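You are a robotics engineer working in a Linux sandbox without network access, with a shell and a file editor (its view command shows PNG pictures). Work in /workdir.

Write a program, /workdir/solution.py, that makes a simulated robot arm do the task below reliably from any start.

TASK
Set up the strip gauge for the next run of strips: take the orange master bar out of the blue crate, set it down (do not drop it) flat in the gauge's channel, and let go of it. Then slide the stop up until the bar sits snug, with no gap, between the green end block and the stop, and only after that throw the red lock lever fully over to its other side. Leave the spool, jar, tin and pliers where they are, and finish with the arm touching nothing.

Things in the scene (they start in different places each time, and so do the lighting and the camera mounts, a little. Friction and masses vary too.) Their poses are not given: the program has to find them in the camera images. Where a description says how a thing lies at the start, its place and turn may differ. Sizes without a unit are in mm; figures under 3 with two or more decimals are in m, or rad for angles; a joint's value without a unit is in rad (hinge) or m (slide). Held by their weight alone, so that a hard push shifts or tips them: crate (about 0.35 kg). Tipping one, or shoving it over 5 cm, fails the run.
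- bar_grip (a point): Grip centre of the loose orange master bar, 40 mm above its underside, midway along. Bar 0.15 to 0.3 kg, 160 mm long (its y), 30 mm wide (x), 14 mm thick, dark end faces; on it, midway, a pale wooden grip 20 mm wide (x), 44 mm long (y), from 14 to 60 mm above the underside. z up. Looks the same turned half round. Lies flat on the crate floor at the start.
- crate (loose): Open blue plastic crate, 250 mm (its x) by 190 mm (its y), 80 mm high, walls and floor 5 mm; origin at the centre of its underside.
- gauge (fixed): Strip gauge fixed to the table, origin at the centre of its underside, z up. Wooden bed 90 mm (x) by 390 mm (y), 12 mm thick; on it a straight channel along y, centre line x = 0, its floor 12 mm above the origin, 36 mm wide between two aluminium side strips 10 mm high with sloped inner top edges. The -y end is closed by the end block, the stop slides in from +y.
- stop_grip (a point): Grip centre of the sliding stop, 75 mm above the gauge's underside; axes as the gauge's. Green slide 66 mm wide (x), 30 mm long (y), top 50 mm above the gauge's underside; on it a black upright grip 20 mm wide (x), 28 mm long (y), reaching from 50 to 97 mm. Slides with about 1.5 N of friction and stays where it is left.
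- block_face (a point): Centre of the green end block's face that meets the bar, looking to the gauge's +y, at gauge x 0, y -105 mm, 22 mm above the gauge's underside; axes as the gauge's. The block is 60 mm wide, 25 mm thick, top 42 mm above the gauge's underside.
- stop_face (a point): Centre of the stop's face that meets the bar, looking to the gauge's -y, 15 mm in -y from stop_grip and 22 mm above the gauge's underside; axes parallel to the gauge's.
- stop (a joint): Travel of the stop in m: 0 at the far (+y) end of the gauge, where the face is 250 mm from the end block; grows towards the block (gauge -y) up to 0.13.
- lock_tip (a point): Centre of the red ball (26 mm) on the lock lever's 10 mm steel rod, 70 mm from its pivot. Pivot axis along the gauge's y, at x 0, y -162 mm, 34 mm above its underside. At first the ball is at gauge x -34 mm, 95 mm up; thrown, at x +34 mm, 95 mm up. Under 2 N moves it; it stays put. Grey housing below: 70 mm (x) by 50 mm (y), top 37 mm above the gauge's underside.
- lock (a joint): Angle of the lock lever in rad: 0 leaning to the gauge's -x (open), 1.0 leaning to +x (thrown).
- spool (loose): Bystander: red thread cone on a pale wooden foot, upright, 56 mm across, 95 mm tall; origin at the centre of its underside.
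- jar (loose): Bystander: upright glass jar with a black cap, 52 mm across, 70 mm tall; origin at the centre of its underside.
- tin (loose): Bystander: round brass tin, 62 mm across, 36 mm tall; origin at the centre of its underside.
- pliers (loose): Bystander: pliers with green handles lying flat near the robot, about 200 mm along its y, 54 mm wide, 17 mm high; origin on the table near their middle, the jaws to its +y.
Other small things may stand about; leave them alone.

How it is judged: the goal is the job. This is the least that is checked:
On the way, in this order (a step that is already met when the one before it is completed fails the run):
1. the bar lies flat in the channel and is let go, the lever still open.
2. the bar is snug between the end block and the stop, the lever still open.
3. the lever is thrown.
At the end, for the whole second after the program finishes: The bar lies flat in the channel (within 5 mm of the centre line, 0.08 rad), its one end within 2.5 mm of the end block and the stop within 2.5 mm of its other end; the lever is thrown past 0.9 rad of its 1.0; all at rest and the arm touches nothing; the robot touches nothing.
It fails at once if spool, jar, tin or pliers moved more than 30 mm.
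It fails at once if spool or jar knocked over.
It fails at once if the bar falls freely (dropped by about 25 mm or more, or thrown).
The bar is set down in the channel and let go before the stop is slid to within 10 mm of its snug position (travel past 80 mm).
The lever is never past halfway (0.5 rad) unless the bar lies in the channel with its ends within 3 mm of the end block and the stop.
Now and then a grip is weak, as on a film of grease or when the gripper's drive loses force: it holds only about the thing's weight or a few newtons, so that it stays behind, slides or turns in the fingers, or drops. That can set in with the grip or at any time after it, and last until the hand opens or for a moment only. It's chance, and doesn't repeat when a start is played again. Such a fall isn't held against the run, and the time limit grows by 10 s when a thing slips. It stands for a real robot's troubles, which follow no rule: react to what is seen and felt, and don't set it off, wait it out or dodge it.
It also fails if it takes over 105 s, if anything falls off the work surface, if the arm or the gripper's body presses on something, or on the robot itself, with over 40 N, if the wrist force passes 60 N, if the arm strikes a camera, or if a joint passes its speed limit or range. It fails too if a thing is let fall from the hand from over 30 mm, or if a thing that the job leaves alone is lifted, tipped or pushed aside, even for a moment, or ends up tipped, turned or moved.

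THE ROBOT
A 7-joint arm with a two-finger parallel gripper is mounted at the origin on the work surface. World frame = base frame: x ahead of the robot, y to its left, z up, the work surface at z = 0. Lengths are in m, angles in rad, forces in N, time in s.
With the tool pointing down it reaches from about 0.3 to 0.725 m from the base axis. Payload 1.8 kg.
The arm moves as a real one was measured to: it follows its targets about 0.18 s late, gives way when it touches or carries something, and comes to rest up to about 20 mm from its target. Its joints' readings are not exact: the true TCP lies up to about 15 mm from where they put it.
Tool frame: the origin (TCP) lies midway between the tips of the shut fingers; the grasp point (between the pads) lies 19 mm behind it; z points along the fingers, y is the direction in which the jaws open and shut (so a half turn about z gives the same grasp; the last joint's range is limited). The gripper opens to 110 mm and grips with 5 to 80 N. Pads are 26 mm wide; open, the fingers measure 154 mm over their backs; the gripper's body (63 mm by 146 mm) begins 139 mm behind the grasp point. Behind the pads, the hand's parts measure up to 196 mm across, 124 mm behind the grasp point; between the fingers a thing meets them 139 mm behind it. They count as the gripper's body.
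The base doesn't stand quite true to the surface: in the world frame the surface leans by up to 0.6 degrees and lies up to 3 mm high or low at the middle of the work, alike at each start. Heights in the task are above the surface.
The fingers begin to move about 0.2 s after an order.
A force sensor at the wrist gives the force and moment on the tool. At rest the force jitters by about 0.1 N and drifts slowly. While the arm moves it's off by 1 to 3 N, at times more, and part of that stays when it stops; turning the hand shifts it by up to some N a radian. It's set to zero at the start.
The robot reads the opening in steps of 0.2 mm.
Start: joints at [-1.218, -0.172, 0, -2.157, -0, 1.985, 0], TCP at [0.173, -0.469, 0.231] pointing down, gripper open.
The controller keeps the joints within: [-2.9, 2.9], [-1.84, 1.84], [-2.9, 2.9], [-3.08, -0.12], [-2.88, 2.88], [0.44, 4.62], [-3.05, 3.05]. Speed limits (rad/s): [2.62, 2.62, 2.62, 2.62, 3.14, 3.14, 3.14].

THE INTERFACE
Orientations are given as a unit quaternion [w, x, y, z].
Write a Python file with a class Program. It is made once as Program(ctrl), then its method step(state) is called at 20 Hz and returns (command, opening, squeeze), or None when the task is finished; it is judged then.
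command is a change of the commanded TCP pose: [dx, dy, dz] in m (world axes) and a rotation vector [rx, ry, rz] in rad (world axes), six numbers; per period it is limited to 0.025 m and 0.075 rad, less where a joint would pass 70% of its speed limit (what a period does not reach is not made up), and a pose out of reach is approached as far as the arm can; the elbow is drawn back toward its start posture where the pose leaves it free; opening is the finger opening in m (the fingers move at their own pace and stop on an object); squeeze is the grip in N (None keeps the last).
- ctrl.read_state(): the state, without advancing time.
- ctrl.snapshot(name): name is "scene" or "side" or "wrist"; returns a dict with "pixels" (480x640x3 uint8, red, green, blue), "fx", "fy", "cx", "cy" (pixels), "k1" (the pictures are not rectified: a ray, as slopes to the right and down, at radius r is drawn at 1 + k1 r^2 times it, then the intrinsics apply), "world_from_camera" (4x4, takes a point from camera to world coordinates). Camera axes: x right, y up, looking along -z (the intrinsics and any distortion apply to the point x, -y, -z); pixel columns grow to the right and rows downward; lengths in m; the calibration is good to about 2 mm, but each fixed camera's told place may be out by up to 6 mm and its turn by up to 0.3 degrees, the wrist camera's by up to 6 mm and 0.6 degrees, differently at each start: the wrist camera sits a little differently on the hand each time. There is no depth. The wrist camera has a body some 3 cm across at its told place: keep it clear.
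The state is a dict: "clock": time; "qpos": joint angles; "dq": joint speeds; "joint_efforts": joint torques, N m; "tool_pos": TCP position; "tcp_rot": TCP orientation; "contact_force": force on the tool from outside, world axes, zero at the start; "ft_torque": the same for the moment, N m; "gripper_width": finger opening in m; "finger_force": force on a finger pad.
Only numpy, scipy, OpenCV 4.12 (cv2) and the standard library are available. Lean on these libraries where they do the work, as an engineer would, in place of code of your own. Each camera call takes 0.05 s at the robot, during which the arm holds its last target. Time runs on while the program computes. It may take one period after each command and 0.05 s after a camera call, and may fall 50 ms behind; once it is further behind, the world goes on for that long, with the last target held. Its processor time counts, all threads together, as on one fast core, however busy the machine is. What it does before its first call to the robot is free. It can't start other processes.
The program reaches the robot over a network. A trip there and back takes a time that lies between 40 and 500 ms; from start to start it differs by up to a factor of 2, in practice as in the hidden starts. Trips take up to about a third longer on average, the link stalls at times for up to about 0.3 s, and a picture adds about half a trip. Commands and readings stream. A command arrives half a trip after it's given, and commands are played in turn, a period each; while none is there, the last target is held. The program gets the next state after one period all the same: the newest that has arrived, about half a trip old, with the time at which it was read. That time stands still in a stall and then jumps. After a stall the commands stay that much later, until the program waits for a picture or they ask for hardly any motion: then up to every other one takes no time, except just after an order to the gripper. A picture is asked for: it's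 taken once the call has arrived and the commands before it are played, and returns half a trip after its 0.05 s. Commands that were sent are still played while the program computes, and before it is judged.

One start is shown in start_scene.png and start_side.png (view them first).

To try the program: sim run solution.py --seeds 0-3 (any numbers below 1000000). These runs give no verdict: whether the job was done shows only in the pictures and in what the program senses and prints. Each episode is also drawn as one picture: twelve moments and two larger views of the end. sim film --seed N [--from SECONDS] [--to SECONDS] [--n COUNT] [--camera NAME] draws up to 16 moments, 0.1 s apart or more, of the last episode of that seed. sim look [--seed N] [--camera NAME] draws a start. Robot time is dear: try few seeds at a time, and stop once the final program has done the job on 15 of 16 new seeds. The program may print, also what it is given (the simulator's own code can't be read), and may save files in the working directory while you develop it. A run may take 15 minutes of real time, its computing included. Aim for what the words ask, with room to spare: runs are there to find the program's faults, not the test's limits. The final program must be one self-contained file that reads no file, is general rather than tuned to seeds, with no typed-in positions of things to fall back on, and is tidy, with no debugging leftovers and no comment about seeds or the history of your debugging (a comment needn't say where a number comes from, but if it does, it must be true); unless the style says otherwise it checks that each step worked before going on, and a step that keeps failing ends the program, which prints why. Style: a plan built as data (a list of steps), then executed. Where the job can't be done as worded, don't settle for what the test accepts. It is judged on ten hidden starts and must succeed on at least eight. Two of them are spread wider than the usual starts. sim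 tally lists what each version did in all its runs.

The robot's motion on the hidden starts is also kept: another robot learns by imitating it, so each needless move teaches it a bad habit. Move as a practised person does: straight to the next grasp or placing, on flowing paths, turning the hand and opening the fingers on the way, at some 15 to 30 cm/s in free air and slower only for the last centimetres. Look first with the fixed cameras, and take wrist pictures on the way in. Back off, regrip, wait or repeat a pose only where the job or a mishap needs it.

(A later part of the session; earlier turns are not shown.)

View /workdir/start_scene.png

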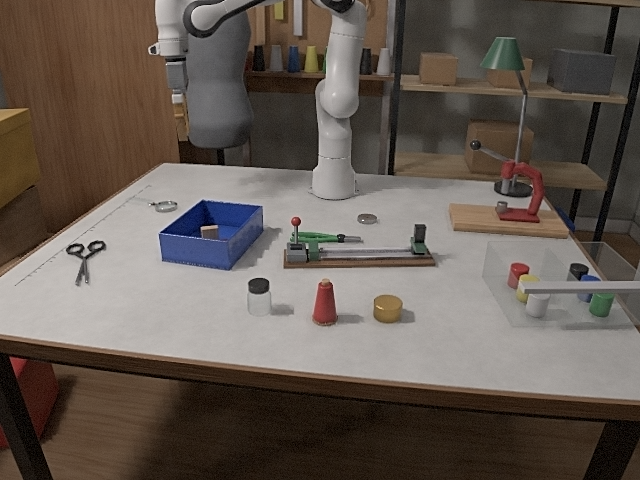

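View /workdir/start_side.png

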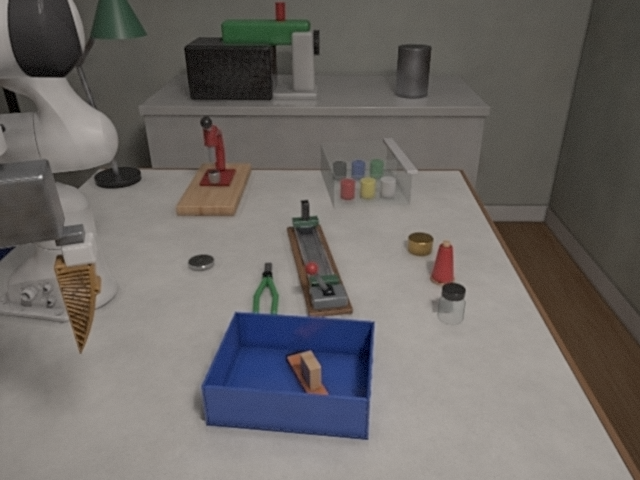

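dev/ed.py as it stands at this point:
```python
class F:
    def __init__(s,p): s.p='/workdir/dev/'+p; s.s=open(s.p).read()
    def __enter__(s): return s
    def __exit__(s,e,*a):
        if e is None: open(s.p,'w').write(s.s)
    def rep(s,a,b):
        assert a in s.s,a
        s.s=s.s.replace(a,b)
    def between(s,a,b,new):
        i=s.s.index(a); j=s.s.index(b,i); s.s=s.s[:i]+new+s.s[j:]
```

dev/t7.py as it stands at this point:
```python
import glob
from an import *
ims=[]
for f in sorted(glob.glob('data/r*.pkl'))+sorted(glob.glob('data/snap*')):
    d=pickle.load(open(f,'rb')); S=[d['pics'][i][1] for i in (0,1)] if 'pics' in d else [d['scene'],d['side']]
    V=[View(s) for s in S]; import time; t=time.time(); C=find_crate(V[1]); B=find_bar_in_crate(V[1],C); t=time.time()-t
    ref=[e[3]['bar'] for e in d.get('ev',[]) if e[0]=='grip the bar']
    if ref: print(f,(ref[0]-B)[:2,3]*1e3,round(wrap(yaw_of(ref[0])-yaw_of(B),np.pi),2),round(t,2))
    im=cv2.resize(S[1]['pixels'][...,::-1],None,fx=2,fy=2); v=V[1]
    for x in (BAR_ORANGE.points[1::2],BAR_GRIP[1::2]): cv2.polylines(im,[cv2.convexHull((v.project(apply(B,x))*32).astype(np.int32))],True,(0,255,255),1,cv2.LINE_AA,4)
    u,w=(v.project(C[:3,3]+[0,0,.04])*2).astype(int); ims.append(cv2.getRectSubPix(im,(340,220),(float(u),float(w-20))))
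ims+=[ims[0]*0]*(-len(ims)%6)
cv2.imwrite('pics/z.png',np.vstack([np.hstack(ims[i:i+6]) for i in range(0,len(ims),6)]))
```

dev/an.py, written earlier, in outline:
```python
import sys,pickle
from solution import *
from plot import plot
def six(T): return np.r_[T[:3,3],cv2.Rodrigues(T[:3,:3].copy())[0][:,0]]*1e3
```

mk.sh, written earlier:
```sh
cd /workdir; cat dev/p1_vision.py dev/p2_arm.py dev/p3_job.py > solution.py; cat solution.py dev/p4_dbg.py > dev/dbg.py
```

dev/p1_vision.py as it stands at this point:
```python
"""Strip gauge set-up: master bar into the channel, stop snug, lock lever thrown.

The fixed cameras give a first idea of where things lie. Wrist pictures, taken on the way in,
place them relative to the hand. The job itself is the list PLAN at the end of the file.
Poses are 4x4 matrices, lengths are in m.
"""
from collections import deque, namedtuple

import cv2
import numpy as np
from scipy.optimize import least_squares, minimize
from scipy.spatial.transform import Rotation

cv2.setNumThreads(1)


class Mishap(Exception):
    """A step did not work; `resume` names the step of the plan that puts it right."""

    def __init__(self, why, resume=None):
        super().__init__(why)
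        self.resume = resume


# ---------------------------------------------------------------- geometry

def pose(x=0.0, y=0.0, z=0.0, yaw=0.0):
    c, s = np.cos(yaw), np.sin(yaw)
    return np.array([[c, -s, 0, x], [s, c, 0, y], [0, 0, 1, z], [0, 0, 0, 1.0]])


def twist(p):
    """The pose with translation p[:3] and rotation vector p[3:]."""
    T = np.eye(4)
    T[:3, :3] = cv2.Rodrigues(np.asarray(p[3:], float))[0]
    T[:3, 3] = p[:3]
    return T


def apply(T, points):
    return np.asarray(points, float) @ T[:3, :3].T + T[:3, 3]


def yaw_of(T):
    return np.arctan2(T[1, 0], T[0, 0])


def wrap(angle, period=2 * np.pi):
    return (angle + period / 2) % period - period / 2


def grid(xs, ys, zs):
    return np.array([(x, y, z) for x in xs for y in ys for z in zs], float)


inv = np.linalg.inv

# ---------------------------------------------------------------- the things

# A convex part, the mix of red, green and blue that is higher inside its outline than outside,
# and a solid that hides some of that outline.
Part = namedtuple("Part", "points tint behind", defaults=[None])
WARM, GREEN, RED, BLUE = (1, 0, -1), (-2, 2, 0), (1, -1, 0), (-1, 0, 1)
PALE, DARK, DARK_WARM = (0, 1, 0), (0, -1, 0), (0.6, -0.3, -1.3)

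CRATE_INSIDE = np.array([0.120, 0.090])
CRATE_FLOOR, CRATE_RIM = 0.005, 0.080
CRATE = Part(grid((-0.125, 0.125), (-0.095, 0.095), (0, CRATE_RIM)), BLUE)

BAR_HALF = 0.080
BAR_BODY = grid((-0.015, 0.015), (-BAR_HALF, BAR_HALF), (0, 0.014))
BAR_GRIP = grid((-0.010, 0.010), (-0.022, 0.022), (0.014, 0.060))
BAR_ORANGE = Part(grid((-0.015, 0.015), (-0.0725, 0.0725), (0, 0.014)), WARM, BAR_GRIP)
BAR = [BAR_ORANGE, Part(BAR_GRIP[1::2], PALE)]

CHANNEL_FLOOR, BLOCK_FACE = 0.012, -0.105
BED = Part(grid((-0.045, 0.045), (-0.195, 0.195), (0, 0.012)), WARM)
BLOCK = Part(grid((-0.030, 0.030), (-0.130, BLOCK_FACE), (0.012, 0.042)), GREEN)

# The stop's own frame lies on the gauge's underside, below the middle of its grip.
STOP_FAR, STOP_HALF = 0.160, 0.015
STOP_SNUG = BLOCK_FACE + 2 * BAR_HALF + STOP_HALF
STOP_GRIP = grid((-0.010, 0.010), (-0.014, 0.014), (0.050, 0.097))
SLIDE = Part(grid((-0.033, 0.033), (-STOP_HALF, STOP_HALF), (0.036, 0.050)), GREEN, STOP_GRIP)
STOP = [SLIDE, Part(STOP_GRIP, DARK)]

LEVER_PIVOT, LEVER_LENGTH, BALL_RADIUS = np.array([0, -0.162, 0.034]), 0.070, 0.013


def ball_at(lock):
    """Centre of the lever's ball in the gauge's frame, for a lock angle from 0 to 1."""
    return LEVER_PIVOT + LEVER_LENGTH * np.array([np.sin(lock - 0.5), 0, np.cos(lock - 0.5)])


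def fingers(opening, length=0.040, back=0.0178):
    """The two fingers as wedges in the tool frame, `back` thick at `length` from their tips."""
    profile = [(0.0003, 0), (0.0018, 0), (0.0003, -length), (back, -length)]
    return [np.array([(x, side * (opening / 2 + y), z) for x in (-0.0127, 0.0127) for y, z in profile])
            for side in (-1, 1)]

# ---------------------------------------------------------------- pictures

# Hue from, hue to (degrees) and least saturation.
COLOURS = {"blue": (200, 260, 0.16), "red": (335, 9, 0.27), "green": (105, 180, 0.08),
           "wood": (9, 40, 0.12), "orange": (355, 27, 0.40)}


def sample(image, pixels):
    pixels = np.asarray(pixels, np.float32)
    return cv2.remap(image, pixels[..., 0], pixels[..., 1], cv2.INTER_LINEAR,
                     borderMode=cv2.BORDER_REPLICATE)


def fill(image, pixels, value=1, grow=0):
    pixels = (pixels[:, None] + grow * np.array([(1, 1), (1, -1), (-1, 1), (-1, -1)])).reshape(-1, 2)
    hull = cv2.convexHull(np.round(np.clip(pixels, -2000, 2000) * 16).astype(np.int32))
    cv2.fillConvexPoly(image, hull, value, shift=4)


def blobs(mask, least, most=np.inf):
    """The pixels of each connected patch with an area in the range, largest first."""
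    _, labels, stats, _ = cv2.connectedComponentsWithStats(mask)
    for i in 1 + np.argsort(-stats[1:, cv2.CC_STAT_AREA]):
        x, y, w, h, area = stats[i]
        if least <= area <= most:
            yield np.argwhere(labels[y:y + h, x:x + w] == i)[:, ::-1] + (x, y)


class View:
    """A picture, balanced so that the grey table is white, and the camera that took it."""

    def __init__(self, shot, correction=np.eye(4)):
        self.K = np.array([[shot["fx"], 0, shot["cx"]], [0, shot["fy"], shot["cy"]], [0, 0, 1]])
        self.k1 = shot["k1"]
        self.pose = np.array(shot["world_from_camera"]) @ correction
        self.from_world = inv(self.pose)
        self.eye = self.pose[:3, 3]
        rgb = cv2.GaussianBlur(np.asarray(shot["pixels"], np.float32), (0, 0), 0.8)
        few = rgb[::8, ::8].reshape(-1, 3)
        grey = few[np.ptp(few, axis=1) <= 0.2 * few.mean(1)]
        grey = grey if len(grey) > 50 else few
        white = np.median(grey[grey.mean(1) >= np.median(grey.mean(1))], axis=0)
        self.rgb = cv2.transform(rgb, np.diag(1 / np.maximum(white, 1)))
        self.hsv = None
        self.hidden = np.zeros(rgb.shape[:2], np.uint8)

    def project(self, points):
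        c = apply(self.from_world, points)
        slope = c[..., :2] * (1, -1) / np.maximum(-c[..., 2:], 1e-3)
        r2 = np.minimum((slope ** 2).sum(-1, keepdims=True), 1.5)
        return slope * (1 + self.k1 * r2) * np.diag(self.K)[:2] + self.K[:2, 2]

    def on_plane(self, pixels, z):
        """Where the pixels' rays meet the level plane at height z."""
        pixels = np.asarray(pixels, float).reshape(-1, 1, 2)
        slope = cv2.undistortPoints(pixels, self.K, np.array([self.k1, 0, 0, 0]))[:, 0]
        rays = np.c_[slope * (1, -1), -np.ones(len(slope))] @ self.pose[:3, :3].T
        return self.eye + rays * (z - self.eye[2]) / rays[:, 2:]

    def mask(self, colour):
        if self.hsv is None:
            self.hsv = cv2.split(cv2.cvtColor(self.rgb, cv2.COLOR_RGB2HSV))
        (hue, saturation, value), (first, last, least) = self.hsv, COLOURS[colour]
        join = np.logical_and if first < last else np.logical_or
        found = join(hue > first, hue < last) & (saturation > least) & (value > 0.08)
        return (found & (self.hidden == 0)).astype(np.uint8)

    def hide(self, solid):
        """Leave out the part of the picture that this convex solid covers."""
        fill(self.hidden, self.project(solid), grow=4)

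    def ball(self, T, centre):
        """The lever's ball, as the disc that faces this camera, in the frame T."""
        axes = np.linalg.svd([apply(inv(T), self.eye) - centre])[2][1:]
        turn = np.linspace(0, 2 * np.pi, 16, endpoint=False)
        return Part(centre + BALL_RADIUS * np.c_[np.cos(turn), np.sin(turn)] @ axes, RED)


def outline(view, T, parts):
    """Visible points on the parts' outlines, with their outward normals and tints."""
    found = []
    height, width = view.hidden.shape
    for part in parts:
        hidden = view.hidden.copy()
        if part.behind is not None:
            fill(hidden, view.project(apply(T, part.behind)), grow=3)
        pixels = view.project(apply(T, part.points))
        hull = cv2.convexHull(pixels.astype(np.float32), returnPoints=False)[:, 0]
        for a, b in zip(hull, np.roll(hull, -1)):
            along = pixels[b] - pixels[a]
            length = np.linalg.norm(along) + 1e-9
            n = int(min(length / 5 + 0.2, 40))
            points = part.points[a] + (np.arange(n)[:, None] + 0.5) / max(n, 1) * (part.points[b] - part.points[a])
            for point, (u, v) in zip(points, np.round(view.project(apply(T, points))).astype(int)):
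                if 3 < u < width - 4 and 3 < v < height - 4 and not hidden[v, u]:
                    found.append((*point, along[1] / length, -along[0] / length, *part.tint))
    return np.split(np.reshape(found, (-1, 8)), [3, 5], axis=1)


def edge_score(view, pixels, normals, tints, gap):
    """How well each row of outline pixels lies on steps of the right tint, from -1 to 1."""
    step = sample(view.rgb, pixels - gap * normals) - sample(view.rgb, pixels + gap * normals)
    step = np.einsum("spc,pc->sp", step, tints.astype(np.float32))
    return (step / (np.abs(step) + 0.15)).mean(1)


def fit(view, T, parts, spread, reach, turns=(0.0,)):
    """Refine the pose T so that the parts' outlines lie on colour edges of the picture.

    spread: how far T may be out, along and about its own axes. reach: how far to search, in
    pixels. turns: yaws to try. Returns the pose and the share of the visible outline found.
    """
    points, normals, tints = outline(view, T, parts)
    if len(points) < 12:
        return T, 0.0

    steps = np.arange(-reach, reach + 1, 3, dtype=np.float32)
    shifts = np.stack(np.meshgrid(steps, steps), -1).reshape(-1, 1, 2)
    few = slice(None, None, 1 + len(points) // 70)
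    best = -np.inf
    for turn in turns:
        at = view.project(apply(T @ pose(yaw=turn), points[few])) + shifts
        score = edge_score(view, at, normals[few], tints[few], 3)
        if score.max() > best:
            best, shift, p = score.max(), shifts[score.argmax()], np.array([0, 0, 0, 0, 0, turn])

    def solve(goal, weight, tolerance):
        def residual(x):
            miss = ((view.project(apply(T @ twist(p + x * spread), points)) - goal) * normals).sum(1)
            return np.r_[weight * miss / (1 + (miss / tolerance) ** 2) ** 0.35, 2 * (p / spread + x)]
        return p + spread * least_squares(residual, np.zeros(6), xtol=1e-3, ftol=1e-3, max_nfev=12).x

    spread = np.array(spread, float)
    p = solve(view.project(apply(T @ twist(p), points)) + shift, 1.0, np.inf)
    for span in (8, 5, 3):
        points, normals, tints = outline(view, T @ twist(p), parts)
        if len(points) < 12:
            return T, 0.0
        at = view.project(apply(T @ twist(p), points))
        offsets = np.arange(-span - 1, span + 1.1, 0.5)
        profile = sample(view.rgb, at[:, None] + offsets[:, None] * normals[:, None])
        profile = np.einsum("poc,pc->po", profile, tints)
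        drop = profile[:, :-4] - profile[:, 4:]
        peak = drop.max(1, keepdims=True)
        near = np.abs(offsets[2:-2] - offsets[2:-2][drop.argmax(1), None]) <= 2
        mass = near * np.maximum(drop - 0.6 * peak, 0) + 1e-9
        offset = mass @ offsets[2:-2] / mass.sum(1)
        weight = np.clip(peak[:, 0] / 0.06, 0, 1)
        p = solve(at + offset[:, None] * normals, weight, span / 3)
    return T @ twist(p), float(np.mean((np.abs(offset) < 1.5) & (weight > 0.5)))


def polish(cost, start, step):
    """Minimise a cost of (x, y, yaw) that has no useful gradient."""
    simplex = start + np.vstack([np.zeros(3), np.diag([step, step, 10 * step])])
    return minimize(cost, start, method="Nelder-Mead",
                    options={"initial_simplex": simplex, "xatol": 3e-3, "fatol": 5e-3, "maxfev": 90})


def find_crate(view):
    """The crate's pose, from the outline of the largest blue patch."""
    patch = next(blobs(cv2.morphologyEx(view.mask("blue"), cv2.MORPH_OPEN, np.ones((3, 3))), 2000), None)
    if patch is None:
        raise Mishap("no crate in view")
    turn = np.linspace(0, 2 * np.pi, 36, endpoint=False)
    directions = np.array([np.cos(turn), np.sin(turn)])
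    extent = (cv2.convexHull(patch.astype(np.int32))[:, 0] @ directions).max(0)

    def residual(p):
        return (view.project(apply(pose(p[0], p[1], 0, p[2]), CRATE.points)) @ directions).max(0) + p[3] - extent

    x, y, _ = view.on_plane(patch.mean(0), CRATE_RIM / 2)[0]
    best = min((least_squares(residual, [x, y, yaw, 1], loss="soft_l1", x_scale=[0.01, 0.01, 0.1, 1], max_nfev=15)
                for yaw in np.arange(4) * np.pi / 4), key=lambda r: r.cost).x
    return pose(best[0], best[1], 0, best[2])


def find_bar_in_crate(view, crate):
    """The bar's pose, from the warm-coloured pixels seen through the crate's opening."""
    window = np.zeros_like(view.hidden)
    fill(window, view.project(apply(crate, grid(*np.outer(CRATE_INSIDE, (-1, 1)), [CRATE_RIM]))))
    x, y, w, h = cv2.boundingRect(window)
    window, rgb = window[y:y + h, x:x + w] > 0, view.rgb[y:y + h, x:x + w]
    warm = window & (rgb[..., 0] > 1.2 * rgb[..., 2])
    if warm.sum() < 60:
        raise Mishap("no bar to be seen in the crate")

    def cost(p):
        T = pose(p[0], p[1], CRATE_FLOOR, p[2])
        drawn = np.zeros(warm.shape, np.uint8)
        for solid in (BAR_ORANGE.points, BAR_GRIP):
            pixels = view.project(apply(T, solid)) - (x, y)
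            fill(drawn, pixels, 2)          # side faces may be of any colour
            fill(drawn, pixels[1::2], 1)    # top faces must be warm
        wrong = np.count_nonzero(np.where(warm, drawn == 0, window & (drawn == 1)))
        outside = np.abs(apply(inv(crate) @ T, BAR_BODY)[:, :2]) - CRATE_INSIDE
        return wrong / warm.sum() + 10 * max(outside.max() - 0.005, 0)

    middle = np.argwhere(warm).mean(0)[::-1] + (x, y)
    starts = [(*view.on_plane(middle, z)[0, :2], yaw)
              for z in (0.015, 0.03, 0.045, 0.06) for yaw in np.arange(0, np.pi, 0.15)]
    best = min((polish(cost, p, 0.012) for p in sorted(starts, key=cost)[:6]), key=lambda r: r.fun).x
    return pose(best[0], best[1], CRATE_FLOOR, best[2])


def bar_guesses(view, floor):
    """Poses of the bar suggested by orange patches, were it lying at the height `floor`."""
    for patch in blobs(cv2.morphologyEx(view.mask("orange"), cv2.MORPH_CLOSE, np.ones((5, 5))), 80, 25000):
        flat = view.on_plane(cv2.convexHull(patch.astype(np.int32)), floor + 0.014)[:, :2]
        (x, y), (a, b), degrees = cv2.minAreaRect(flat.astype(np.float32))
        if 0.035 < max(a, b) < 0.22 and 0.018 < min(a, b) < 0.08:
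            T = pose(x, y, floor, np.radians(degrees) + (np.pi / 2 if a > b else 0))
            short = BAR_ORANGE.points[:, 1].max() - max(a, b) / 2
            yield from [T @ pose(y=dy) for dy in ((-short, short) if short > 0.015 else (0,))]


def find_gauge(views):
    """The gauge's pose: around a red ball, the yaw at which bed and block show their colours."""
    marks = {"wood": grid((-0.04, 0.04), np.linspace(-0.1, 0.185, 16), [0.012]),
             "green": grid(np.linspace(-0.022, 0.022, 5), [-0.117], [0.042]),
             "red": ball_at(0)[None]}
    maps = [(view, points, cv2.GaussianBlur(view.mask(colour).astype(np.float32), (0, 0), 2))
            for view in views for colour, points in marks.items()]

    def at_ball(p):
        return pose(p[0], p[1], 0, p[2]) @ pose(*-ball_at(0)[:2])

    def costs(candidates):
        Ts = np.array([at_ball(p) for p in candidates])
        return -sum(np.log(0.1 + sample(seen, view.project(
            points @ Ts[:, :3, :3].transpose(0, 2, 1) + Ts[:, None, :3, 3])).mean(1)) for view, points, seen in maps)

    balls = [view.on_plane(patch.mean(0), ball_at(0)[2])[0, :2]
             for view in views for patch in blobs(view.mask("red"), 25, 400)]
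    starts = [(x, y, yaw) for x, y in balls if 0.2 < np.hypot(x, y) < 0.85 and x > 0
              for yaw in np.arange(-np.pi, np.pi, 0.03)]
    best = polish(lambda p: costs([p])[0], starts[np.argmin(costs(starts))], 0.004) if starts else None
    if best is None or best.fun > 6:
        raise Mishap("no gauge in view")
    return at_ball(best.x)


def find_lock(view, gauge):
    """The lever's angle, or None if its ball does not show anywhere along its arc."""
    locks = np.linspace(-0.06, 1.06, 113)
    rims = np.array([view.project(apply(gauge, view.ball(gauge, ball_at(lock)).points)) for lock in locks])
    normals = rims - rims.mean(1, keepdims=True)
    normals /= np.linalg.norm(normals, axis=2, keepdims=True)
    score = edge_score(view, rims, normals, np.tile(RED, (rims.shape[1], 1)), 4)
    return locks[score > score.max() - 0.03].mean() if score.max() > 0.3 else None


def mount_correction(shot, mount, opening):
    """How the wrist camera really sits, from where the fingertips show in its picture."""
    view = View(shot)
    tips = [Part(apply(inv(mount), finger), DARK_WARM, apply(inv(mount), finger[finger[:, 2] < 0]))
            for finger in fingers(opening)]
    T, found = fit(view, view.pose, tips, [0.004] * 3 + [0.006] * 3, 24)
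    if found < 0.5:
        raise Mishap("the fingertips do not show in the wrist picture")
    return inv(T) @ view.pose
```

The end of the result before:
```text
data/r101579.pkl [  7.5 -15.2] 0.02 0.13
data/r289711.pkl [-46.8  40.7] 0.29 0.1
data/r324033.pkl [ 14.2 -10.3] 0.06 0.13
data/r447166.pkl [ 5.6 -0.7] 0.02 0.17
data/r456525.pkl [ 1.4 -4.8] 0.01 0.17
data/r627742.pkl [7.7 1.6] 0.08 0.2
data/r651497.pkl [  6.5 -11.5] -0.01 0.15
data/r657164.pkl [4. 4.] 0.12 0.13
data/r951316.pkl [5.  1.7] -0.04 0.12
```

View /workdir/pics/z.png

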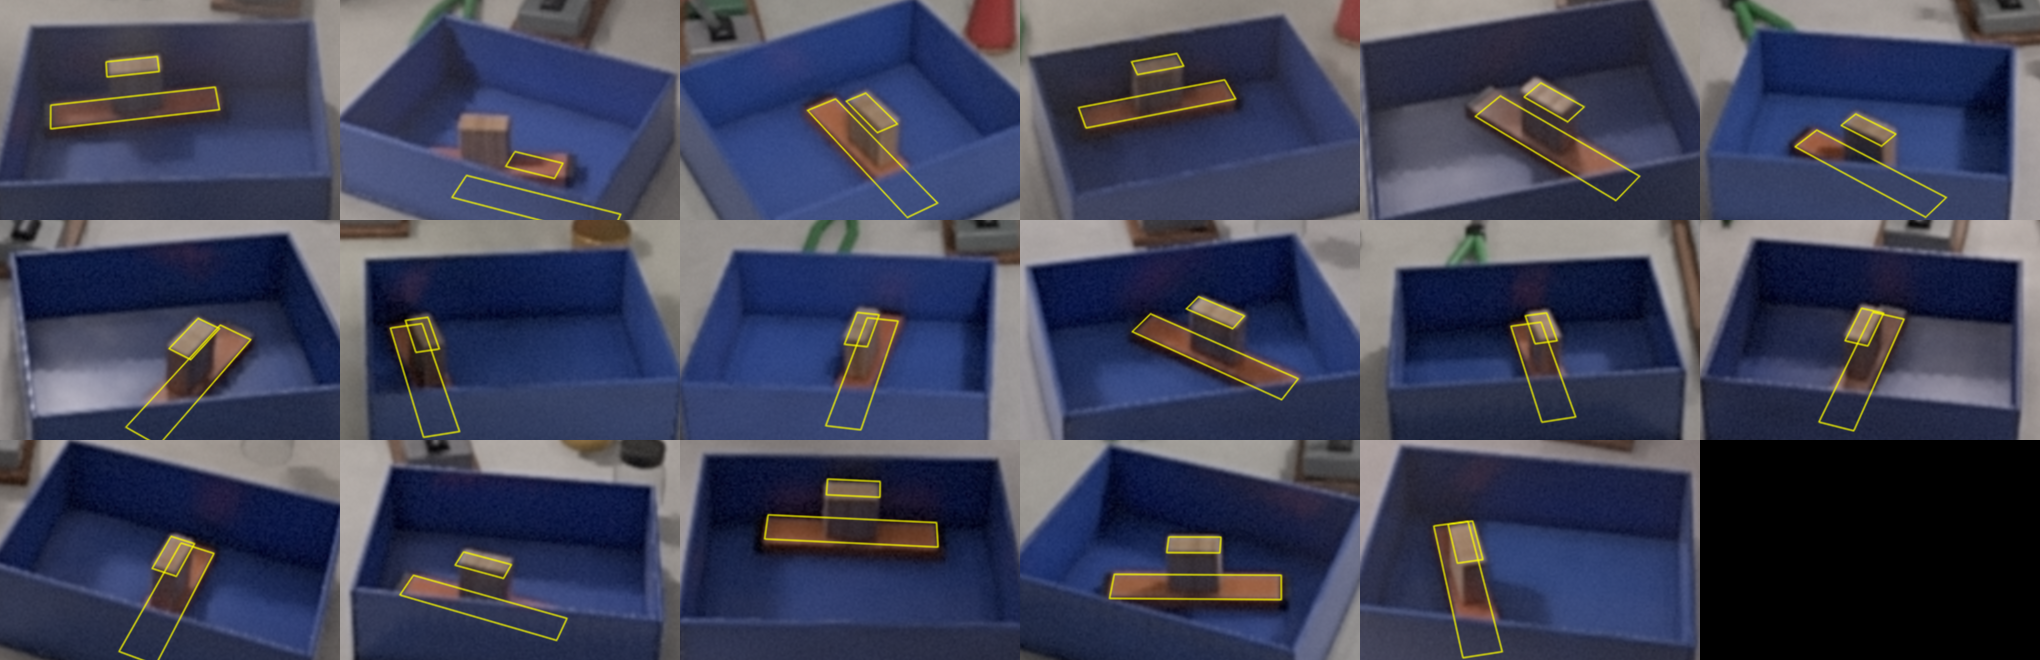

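```bash
cd /workdir/dev; python3 - <<'E'
from ed import F
with F('p1_vision.py') as f:
    f.between("    def cost(p):\n        T = pose(p[0], p[1], CRATE_FLOOR","    return pose(best[0], best[1], CRATE_FLOOR",'''    def draw(T, corner):
        """1 on the bar's top faces, which must be warm; 2 on its sides, which may be any colour."""
        drawn = np.zeros(warm.shape, np.uint8)
        for solid in (BAR_ORANGE.points, BAR_GRIP):
            pixels = view.project(apply(T, solid)) - corner
            fill(drawn, pixels, 2)
            fill(drawn, pixels[1::2], 1)
        return drawn

    def cost(p):
        T = pose(p[0], p[1], CRATE_FLOOR, p[2])
        drawn = draw(T, (x, y))
        wrong = np.count_nonzero(np.where(warm, drawn == 0, window & (drawn == 1)))
        outside = np.abs(apply(inv(crate) @ T, BAR_BODY)[:, :2]) - CRATE_INSIDE
        return wrong / warm.sum() + 10 * max(outside.max() - 0.005, 0)

    def best_place(yaw):
        T = pose(*crate[:2, 3], CRATE_FLOOR, yaw)
        drawn = draw(T, view.project(apply(T, (0, 0, 0.03))) - (w // 2, h // 2))
        match = (cv2.filter2D(np.float32(warm), -1, np.float32(drawn > 0), borderType=cv2.BORDER_CONSTANT)
                 - cv2.filter2D(np.float32(window & ~warm), -1, np.float32(drawn == 1), borderType=cv2.BORDER_CONSTANT))
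        return *view.on_plane(np.add(cv2.minMaxLoc(match)[3], (x, y)), CRATE_FLOOR + 0.03)[0, :2], yaw

    starts = sorted(map(best_place, np.arange(0, np.pi, 0.13)), key=cost)[:3]
    best = min((polish(cost, p, 0.008) for p in starts), key=lambda r: r.fun).x
''')
E
cd ..; sh dev/mk.sh; python3 dev/t7.py; sim run dev/dbg.py --seeds 100-107
```

```text
data/r101579.pkl [  5.7 -15.4] 0.02 0.21
data/r289711.pkl [ 3.5 -6.4] -0.01 0.18
data/r324033.pkl [ 14.1 -10.4] 0.05 0.23
data/r447166.pkl [ 5.7 -0.7] 0.02 0.18
data/r456525.pkl [ 2.  -5.2] 0.0 0.21
data/r627742.pkl [8.9 0.5] 0.07 0.15
data/r651497.pkl [  7.1 -10.9] 0.02 0.18
data/r657164.pkl [3.9 4.2] 0.11 0.15
data/r951316.pkl [ 5.7 -4.5] -0.02 0.16
seed 100: ran (24.64 s, 0.5 s of it while the program computed)
  peaks (forces smoothed over 0.04 s; joint_speed as a share of its limit): {'wrist_N': 8.0, 'joint_speed': 0.3}
  printed:
    Done: the bar lies snug in the channel and the lever is thrown.
    /workdir/data/r6787.pkl
seed 101: ran (25.48 s, 0.55 s of it while the program computed)
  peaks (forces smoothed over 0.04 s; joint_speed as a share of its limit): {'wrist_N': 7.69, 'joint_speed': 0.32}
  printed:
    Done: the bar lies snug in the channel and the lever is thrown.
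    /workdir/data/r258789.pkl
seed 102: ran (26.66 s, 0.42 s of it while the program computed)
  peaks (forces smoothed over 0.04 s; joint_speed as a share of its limit): {'wrist_N': 10.57, 'joint_speed': 0.23}
  printed:
    Done: the bar lies snug in the channel and the lever is thrown.
    /workdir/data/r326746.pkl
seed 103: ran (25.28 s, 0.5 s of it while the program computed)
  peaks (forces smoothed over 0.04 s; joint_speed as a share of its limit): {'wrist_N': 8.08, 'joint_speed': 0.31}
  printed:
    Done: the bar lies snug in the channel and the lever is thrown.
    /workdir/data/r228147.pkl
seed 104: ran (27.32 s, 0.55 s of it while the program computed)
  peaks (forces smoothed over 0.04 s; joint_speed as a share of its limit): {'wrist_N': 8.34, 'joint_speed': 0.32}
  printed:
    Done: the bar lies snug in the channel and the lever is thrown.
    /workdir/data/r971424.pkl
seed 105: ran (25.09 s, 0.53 s of it while the program computed)
  peaks (forces smoothed over 0.04 s; joint_speed as a share of its limit): {'wrist_N': 7.58, 'joint_speed': 0.25}
  printed:
    Done: the bar lies snug in the channel and the lever is thrown.
    /workdir/data/r933564.pkl
seed 106: ran (24.64 s, 0.39 s of it while the program computed)
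  peaks (forces smoothed over 0.04 s; joint_speed as a share of its limit): {'wrist_N': 10.22, 'joint_speed': 0.24}
  printed:
    Done: the bar lies snug in the channel and the lever is thrown.
    /workdir/data/r371035.pkl
seed 107: ran (29.65 s, 0.53 s of it while the program computed)
  peaks (forces smoothed over 0.04 s; joint_speed as a share of its limit): {'wrist_N': 10.79, 'joint_speed': 0.43}
  printed:
    Done: the bar lies snug in the channel and the lever is thrown.
    /workdir/data/r828521.pkl
seed 100 drawn, picture: /workdir/pics/film_27_100.png
seed 101 drawn, picture: /workdir/pics/film_27_101.png
seed 102 drawn, picture: /workdir/pics/film_27_102.png
seed 103 drawn, picture: /workdir/pics/film_27_103.png
seed 104 drawn, picture: /workdir/pics/film_27_104.png
seed 105 drawn, picture: /workdir/pics/film_27_105.png
seed 106 drawn, picture: /workdir/pics/film_27_106.png
seed 107 drawn, picture: /workdir/pics/film_27_107.png
8 run
```

```bash
cd /workdir; cat > dev/sm.py <<'E'
from an import *
ims=[]
for name in sys.argv[1:]:
    d=pickle.load(open('data/r%s.pkl'%name,'rb')); L=d['log']; ev={e[0]:e for e in d['ev']}
    G=None;o=[];q=[]
    for i,n,T0,T,qq,vp,P in d['fits']:
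        q.append('%s%d'%(n[0],qq*100))
        if n=='gauge': G=T
        elif G is not None and n=='bar': r=inv(G)@T; o.append('bar %.1f %.1f %.1f %.0f'%(*r[:3,3]*1e3,wrap(yaw_of(r),np.pi)*1e3))
        elif G is not None and n=='stop': o.append('stop %.1f'%((inv(G)@T)[1,3]*1e3))
    def seg(a,b): return L[ev[a][1]:ev[b][1]]
    F=lambda s:np.array([l[0]['contact_force'] for l in s])
    ff=[l[0]['finger_force'] for l in seg('carry the bar','reach for the stop')+seg('slide the stop','reach for the lever')]
    print(name,'d%.2f'%d['delay'],' '.join(q),'|',' | '.join(o),'| lock %.2f'%ev['end'][3]['lock'],'minff %.0f'%min(ff),'maxF pick %.1f carry %.1f'%(np.abs(F(seg('grip the bar','carry the bar'))).max(),np.abs(F(seg('carry the bar','set the bar down'))).max()),'w%.0f'%(L[ev['set the bar down'][1]][0]['gripper_width']*1e3),'z %.1f'%(ev['set the bar down'][3]['held'][2,3]*1e3))
    ims.append(np.vstack([d['pics'][-2][1]['pixels'][:,200:420,::-1],d['pics'][-1][1]['pixels'][150:350,200:420,::-1]]))
cv2.imwrite('pics/z.png',np.hstack(ims))
E
python3 dev/sm.py 6787 258789 326746 228147 971424 933564 371035 828521; python3 dev/an.py 828521 | head -13
```

View /workdir/pics/z.png

View /workdir/pics/p.png

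```text
6787 d0.44 f88 b85 c92 b94 g96 g81 b70 s49 g83 b87 s62 g81 | bar 0.7 -16.9 9.0 -34 | stop 148.8 | bar 2.5 -24.3 11.7 2 | stop 70.0 | lock 0.98 minff 40 maxF pick 1.9 carry 2.6 w18 z 24.2
258789 d0.50 f90 b89 c96 b81 g86 g100 b73 s73 g92 b98 s83 g83 | bar 1.1 -18.3 11.7 -28 | stop 135.4 | bar 2.8 -23.6 9.6 1 | stop 70.5 | lock 0.99 minff 15 maxF pick 1.6 carry 3.5 w18 z 25.9
326746 d0.56 f93 b95 c100 b89 g91 g98 b86 s73 g88 b97 s76 g79 | bar 2.6 -18.2 11.8 -0 | stop 137.3 | bar 2.7 -23.9 10.6 -0 | stop 70.8 | lock 0.99 minff 40 maxF pick 1.3 carry 5.0 w18 z 22.4
228147 d0.44 f88 b88 c93 b97 g90 g87 b74 s52 g90 b88 s62 g83 | bar 0.6 -18.0 11.4 -33 | stop 147.2 | bar 2.6 -23.7 9.1 2 | stop 69.8 | lock 0.99 minff 40 maxF pick 1.9 carry 4.9 w18 z 26.1
971424 d0.56 f90 b84 c57 b91 g80 g87 b83 s85 g91 b93 s91 g78 | bar 2.1 -18.0 11.2 -9 | stop 151.0 | bar 2.8 -23.5 8.9 1 | stop 70.2 | lock 0.99 minff 40 maxF pick 1.6 carry 4.6 w18 z 18.2
933564 d0.43 f93 b90 c96 b80 g97 g88 b83 s58 g92 b90 s64 g80 | bar 2.4 -18.6 11.7 -5 | stop 154.6 | bar 2.8 -24.0 10.5 1 | stop 69.9 | lock 0.99 minff 40 maxF pick 2.0 carry 3.6 w18 z 24.1
371035 d0.43 f90 b86 c88 b78 g97 g98 b68 s59 g90 b77 s72 g80 | bar 2.4 -18.0 11.4 -4 | stop 135.2 | bar 3.0 -23.4 9.6 0 | stop 69.4 | lock 0.99 minff 40 maxF pick 2.9 carry 3.8 w18 z 21.4
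828521 d0.43 f93 b85 c100 b92 c100 b73 g57 g100 b82 s52 g88 b85 s78 g77 | bar 1.4 -15.8 14.5 -9 | stop 145.5 | bar 2.3 -24.1 11.2 3 | stop 69.9 | lock 0.99 minff 40 maxF pick 4.8 carry 4.1 w42 z 16.8
828521 delay 0.43021428571428566
    0.0 survey the table     err [-0.7  1.5 -1.6  3.2  1.2 -0.5] lock 0.00 
    1.0 reach for the bar    err [-0.7  1.5 -1.6  3.2  1.2 -0.5] lock 0.00 
    6.9 grip the bar         err [-1.4  0.1  0.3 -2.1  2.8 18.9] lock 0.00 
    8.9 carry the bar        err [-0.2 -0.4 -1.  -2.6  4.6 -0.8] lock 0.00 [-3.5  0.  24.   0.   0.   0. ]
   13.1 set the bar down     err [  0.6   0.4  -5.1   0.6   2.9 -15.5] lock 0.00 [-3.2 -0.7 16.8  0.1  0.5 -2.8]
   15.2 reach for the stop   err [ 0.3  0.2  6.7 -2.7 -2.2  3.5] lock 0.00 
   17.8 grip the stop        err [-1.5  0.5  1.  -3.3 -1.7 14.8] lock 0.00 
   19.6 slide the stop       err [ -2.5  -2.   -1.8 -12.8   4.6   4.8] lock 0.00 
   21.7 reach for the lever  err [-1.6 -1.7 -2.3 -3.8  6.4  0.3] lock 0.00 
   23.2 throw the lever      err [ 2.1 -6.1  3.4 -1.7  2.1 -1.9] lock 0.00 
   28.2 end                  err [ 0.3  1.3 -4.7 -1.4  4.4  2.5] lock 0.99 
    pic 2 fingers q0.93 [ 0.3  1.8 -1.7  0.3  0.5  4.2]
```

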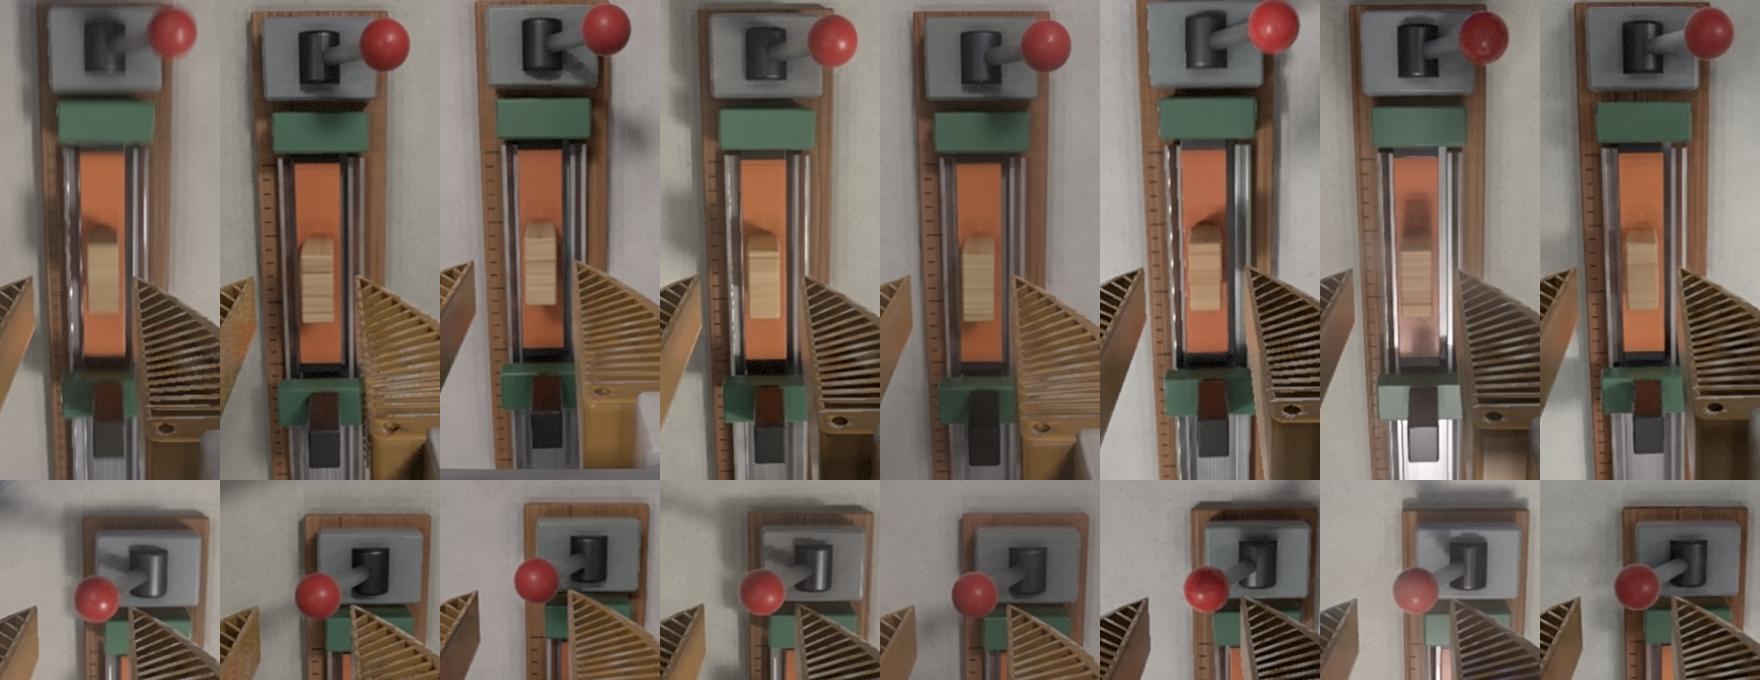

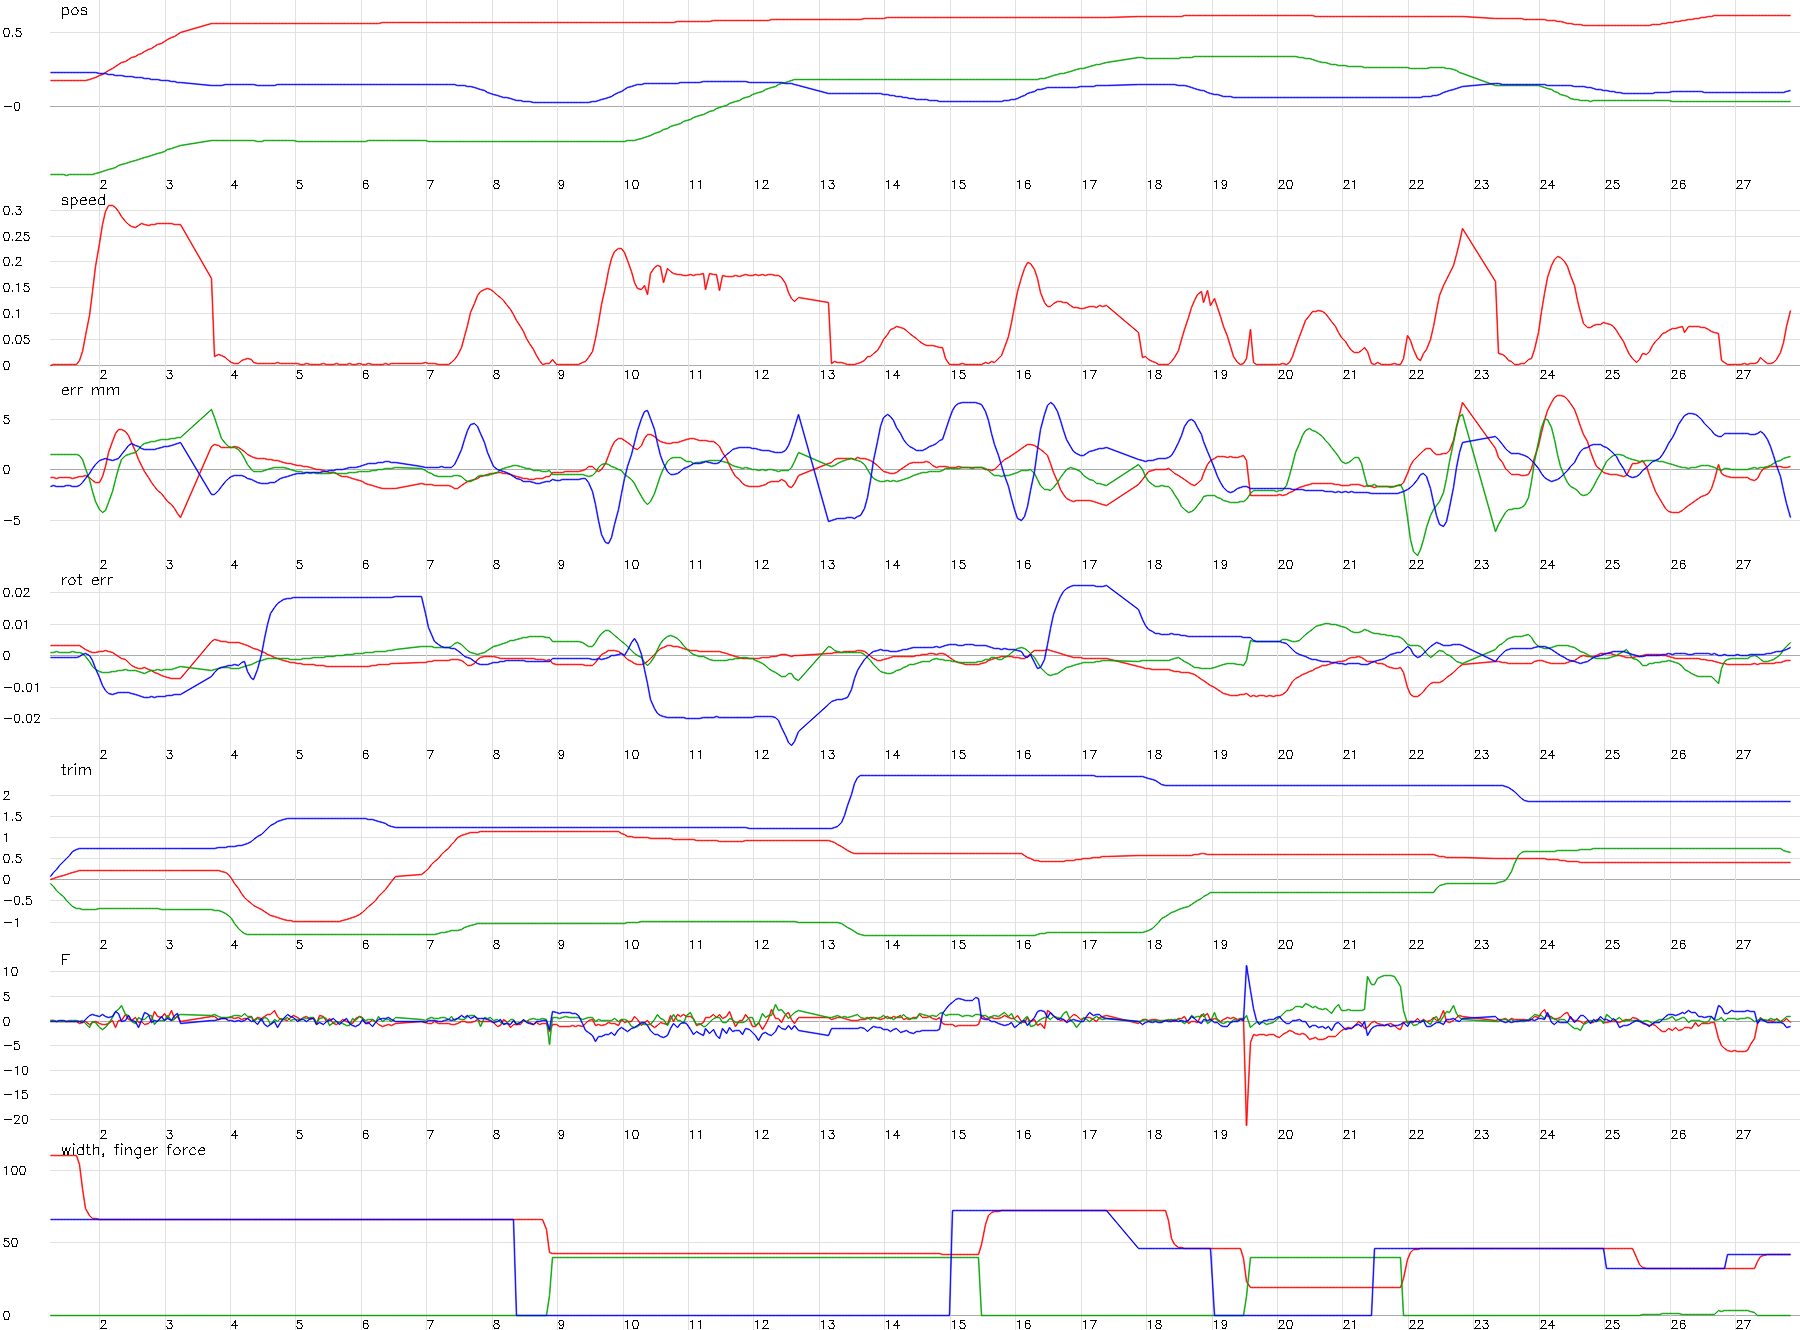

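```bash
cd /workdir; cat > dev/t8.py <<'E'
from an import *
M=np.array([[-0.00038,0.97221,0.23409,0.07848],[1,0.00035,0.00018,0.01572],[0.0001,0.23409,-0.97221,-0.22194],[0,0,0,1]])
def view(d,i,vp):
    p=d['pics'][i][1]; v=View(p,inv(p['world_from_camera'])@vp); tool=p['world_from_camera']@inv(M)
    for f in fingers(d['pics'][i][2]['gripper_width'],.14,.06): v.hide(apply(tool,f))
    return v,tool
def tilt(T): return np.array([-T[1,2],T[0,2]])*1e3
if __name__=='__main__':
 for name in sys.argv[1:]:
    d=pickle.load(open('data/r%s.pkl'%name,'rb')); ev={e[0]:e for e in d['ev']}; o=[];first=True
    for i,n,T0,T,q,vp,P in d['fits']:
        if n not in('crate','gauge'): continue
        v,tool=view(d,i,vp)
        if n=='gauge' and first:
            first=False; G=T; held=ev['set the bar down'][3]['held']
            for s in (BAR_BODY,BAR_GRIP): v.hide(apply(tool@held,s))
        parts=[CRATE] if n=='crate' else [BED,BLOCK,Part(P[2],RED)]
        for k in range(2): T,q=fit(v,T,parts,[.01]*3+[.05]*3,3)
        o.append('%s %s'%(n[0],tilt(T)))
    L=d['log']; s=[]
    for l in L[ev['set the bar down'][1]:ev['reach for the stop'][1]]:
        T=pose(*l[0]['tool_pos']); T[:3,:3]=Rotation.from_quat(l[0]['tcp_rot'],scalar_first=True).as_matrix(); r=inv(G)@T@held
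        s.append([r[0,3]*1e3,r[2,3]*1e3,wrap(yaw_of(r),np.pi)*1e3,*l[0]['contact_force'][[0,2]]])
    print(name,' '.join(o)); print('     ',*np.array(s)[[-14,-11,-9,-7,-1]])
E
python3 dev/t8.py 6787 258789 326746 228147 971424 933564 371035 828521 447166
```

```text
6787 c [-25.7  -9.3] g [-13.9 -23. ] g [ -6.4 -20.2] g [ -7.1 -26.4] g [-22.7 -16.9]
      [ 0.1 27.4 -2.8 -1.  -2. ] [ 0.3 20.8 -2.3 -0.8 -1.8] [ 0.3 17.1 -2.2 -0.5 -0.9] [ 0.6 14.3 -2.  -4.   9.8] [ 0.9 14.3 -1.2 -2.6  6.6]
258789 c [-29.  -12.6] g [-46.9 -27.8] g [-14.  -18.6] g [-12.5 -26.9] g [-17.1 -17.2]
      [-0.3 22.9 -1.6  0.4 -2.4] [-0.3 17.1 -1.4  0.1 -2. ] [ 0.1 14.3 -1.7 -0.6  2.1] [ 0.9 14.2 -1.5 -0.7  2.2] [ 1.2 14.1 -0.  -1.8  5. ]
326746 c [-15.2  15.4] g [-28.8 -18.6] g [-10.4 -20. ] g [  2.1 -25.5] g [-16.2 -12.6]
      [-0.3 27.9 -0.9  0.6 -3.2] [-0.5 20.  -0.1  0.5 -3.2] [-0.5 16.3  0.  -0.2 -2.7] [-0.4 12.9  0.2 -0.4 -1.4] [ 0.9 11.8  0.9 -1.2  1.5]
228147 c [-33.8 -11.5] g [-34.8 -33.3] g [ -3.3 -28.3] g [ -9.3 -29.6] g [-13.3 -22.9]
      [-0.5 26.3 -0.5 -0.5 -2.9] [-0.2 19.5  0.1 -0.2 -2.5] [-0.1 16.1  0.2  0.1 -2.5] [ 0.1 13.3  0.1 -4.2  9.5] [ 0.5 13.3  1.1 -2.7  7.1]
971424 c [-28.3  -1.7] g [-59.2 -26. ] g [-12.2 -17.5] g [-17.9 -27.4] g [-21.1 -19.1]
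      [-0.4 20.6 -0.2 -0.2 -2.3] [-0.3 15.1 -0.8 -0.3 -3.1] [-0.3 11.8 -0.9 -5.  11.3] [ 0.3 11.9 -1.  -0.6  0.6] [ 0.6 11.8 -0.9 -1.6  4.1]
933564 c [-29.3  -9.1] g [-43.3 -23.5] g [ -8.5 -21.9] g [ -5.1 -25. ] g [-22.4 -18.5]
      [ 0.3 21.9  0.1  0.1 -1.8] [ 0.4 16.3  0.2 -0.2 -2.2] [ 0.4 12.8  0.3 -0.5 -0.3] [ 1.  11.5 -0.  -0.2  3.1] [ 1.4 11.5  0.7 -1.4  4.5]
371035 c [-26.  -22.9] g [-21.1 -33. ] g [ -9.7 -24.4] g [-15.4 -32.7] g [-18.9 -24.4]
      [-0.1 24.6 -2.8  0.7 -2.3] [ 0.1 18.6 -2.7  0.3 -2.6] [ 0.1 15.1 -2.5  0.3 -2.4] [ 0.2 11.7 -2.5  0.5 -1.5] [ 0.9 10.5 -1.8 -0.6  1.4]
828521 c [3.6 8.1] c [-32.6 -10. ] g [  0.8 -35.9] g [-17.6 -31.5] g [ -8.8 -38. ] g [-24.8 -24.7]
      [ 0.9 22.2  2.7  0.8 -1.8] [ 0.6 16.6  2.7  0.6 -1.8] [ 0.4 13.2  2.8  0.8 -1.8] [ 0.3 10.9  3.3 -0.7  2.4] [ 0.3 10.7  3.5 -0.9  4.2]
447166 c [-26.5  -9.6] g [ -1.7 -24.5] g [ -2.9 -19.7] g [  8.4 -25. ] g [-11.3 -20.4]
      [ 0.  19.4 -0.8  1.5 -2. ] [ 0.3 14.3 -0.4  1.3 -2.1] [ 0.3 10.9 -0.5  0.8 -2.7] [ 0.2  8.6 -0.2 -0.3  3.2] [ 0.4  8.5 -0.2  0.6  4. ]
```

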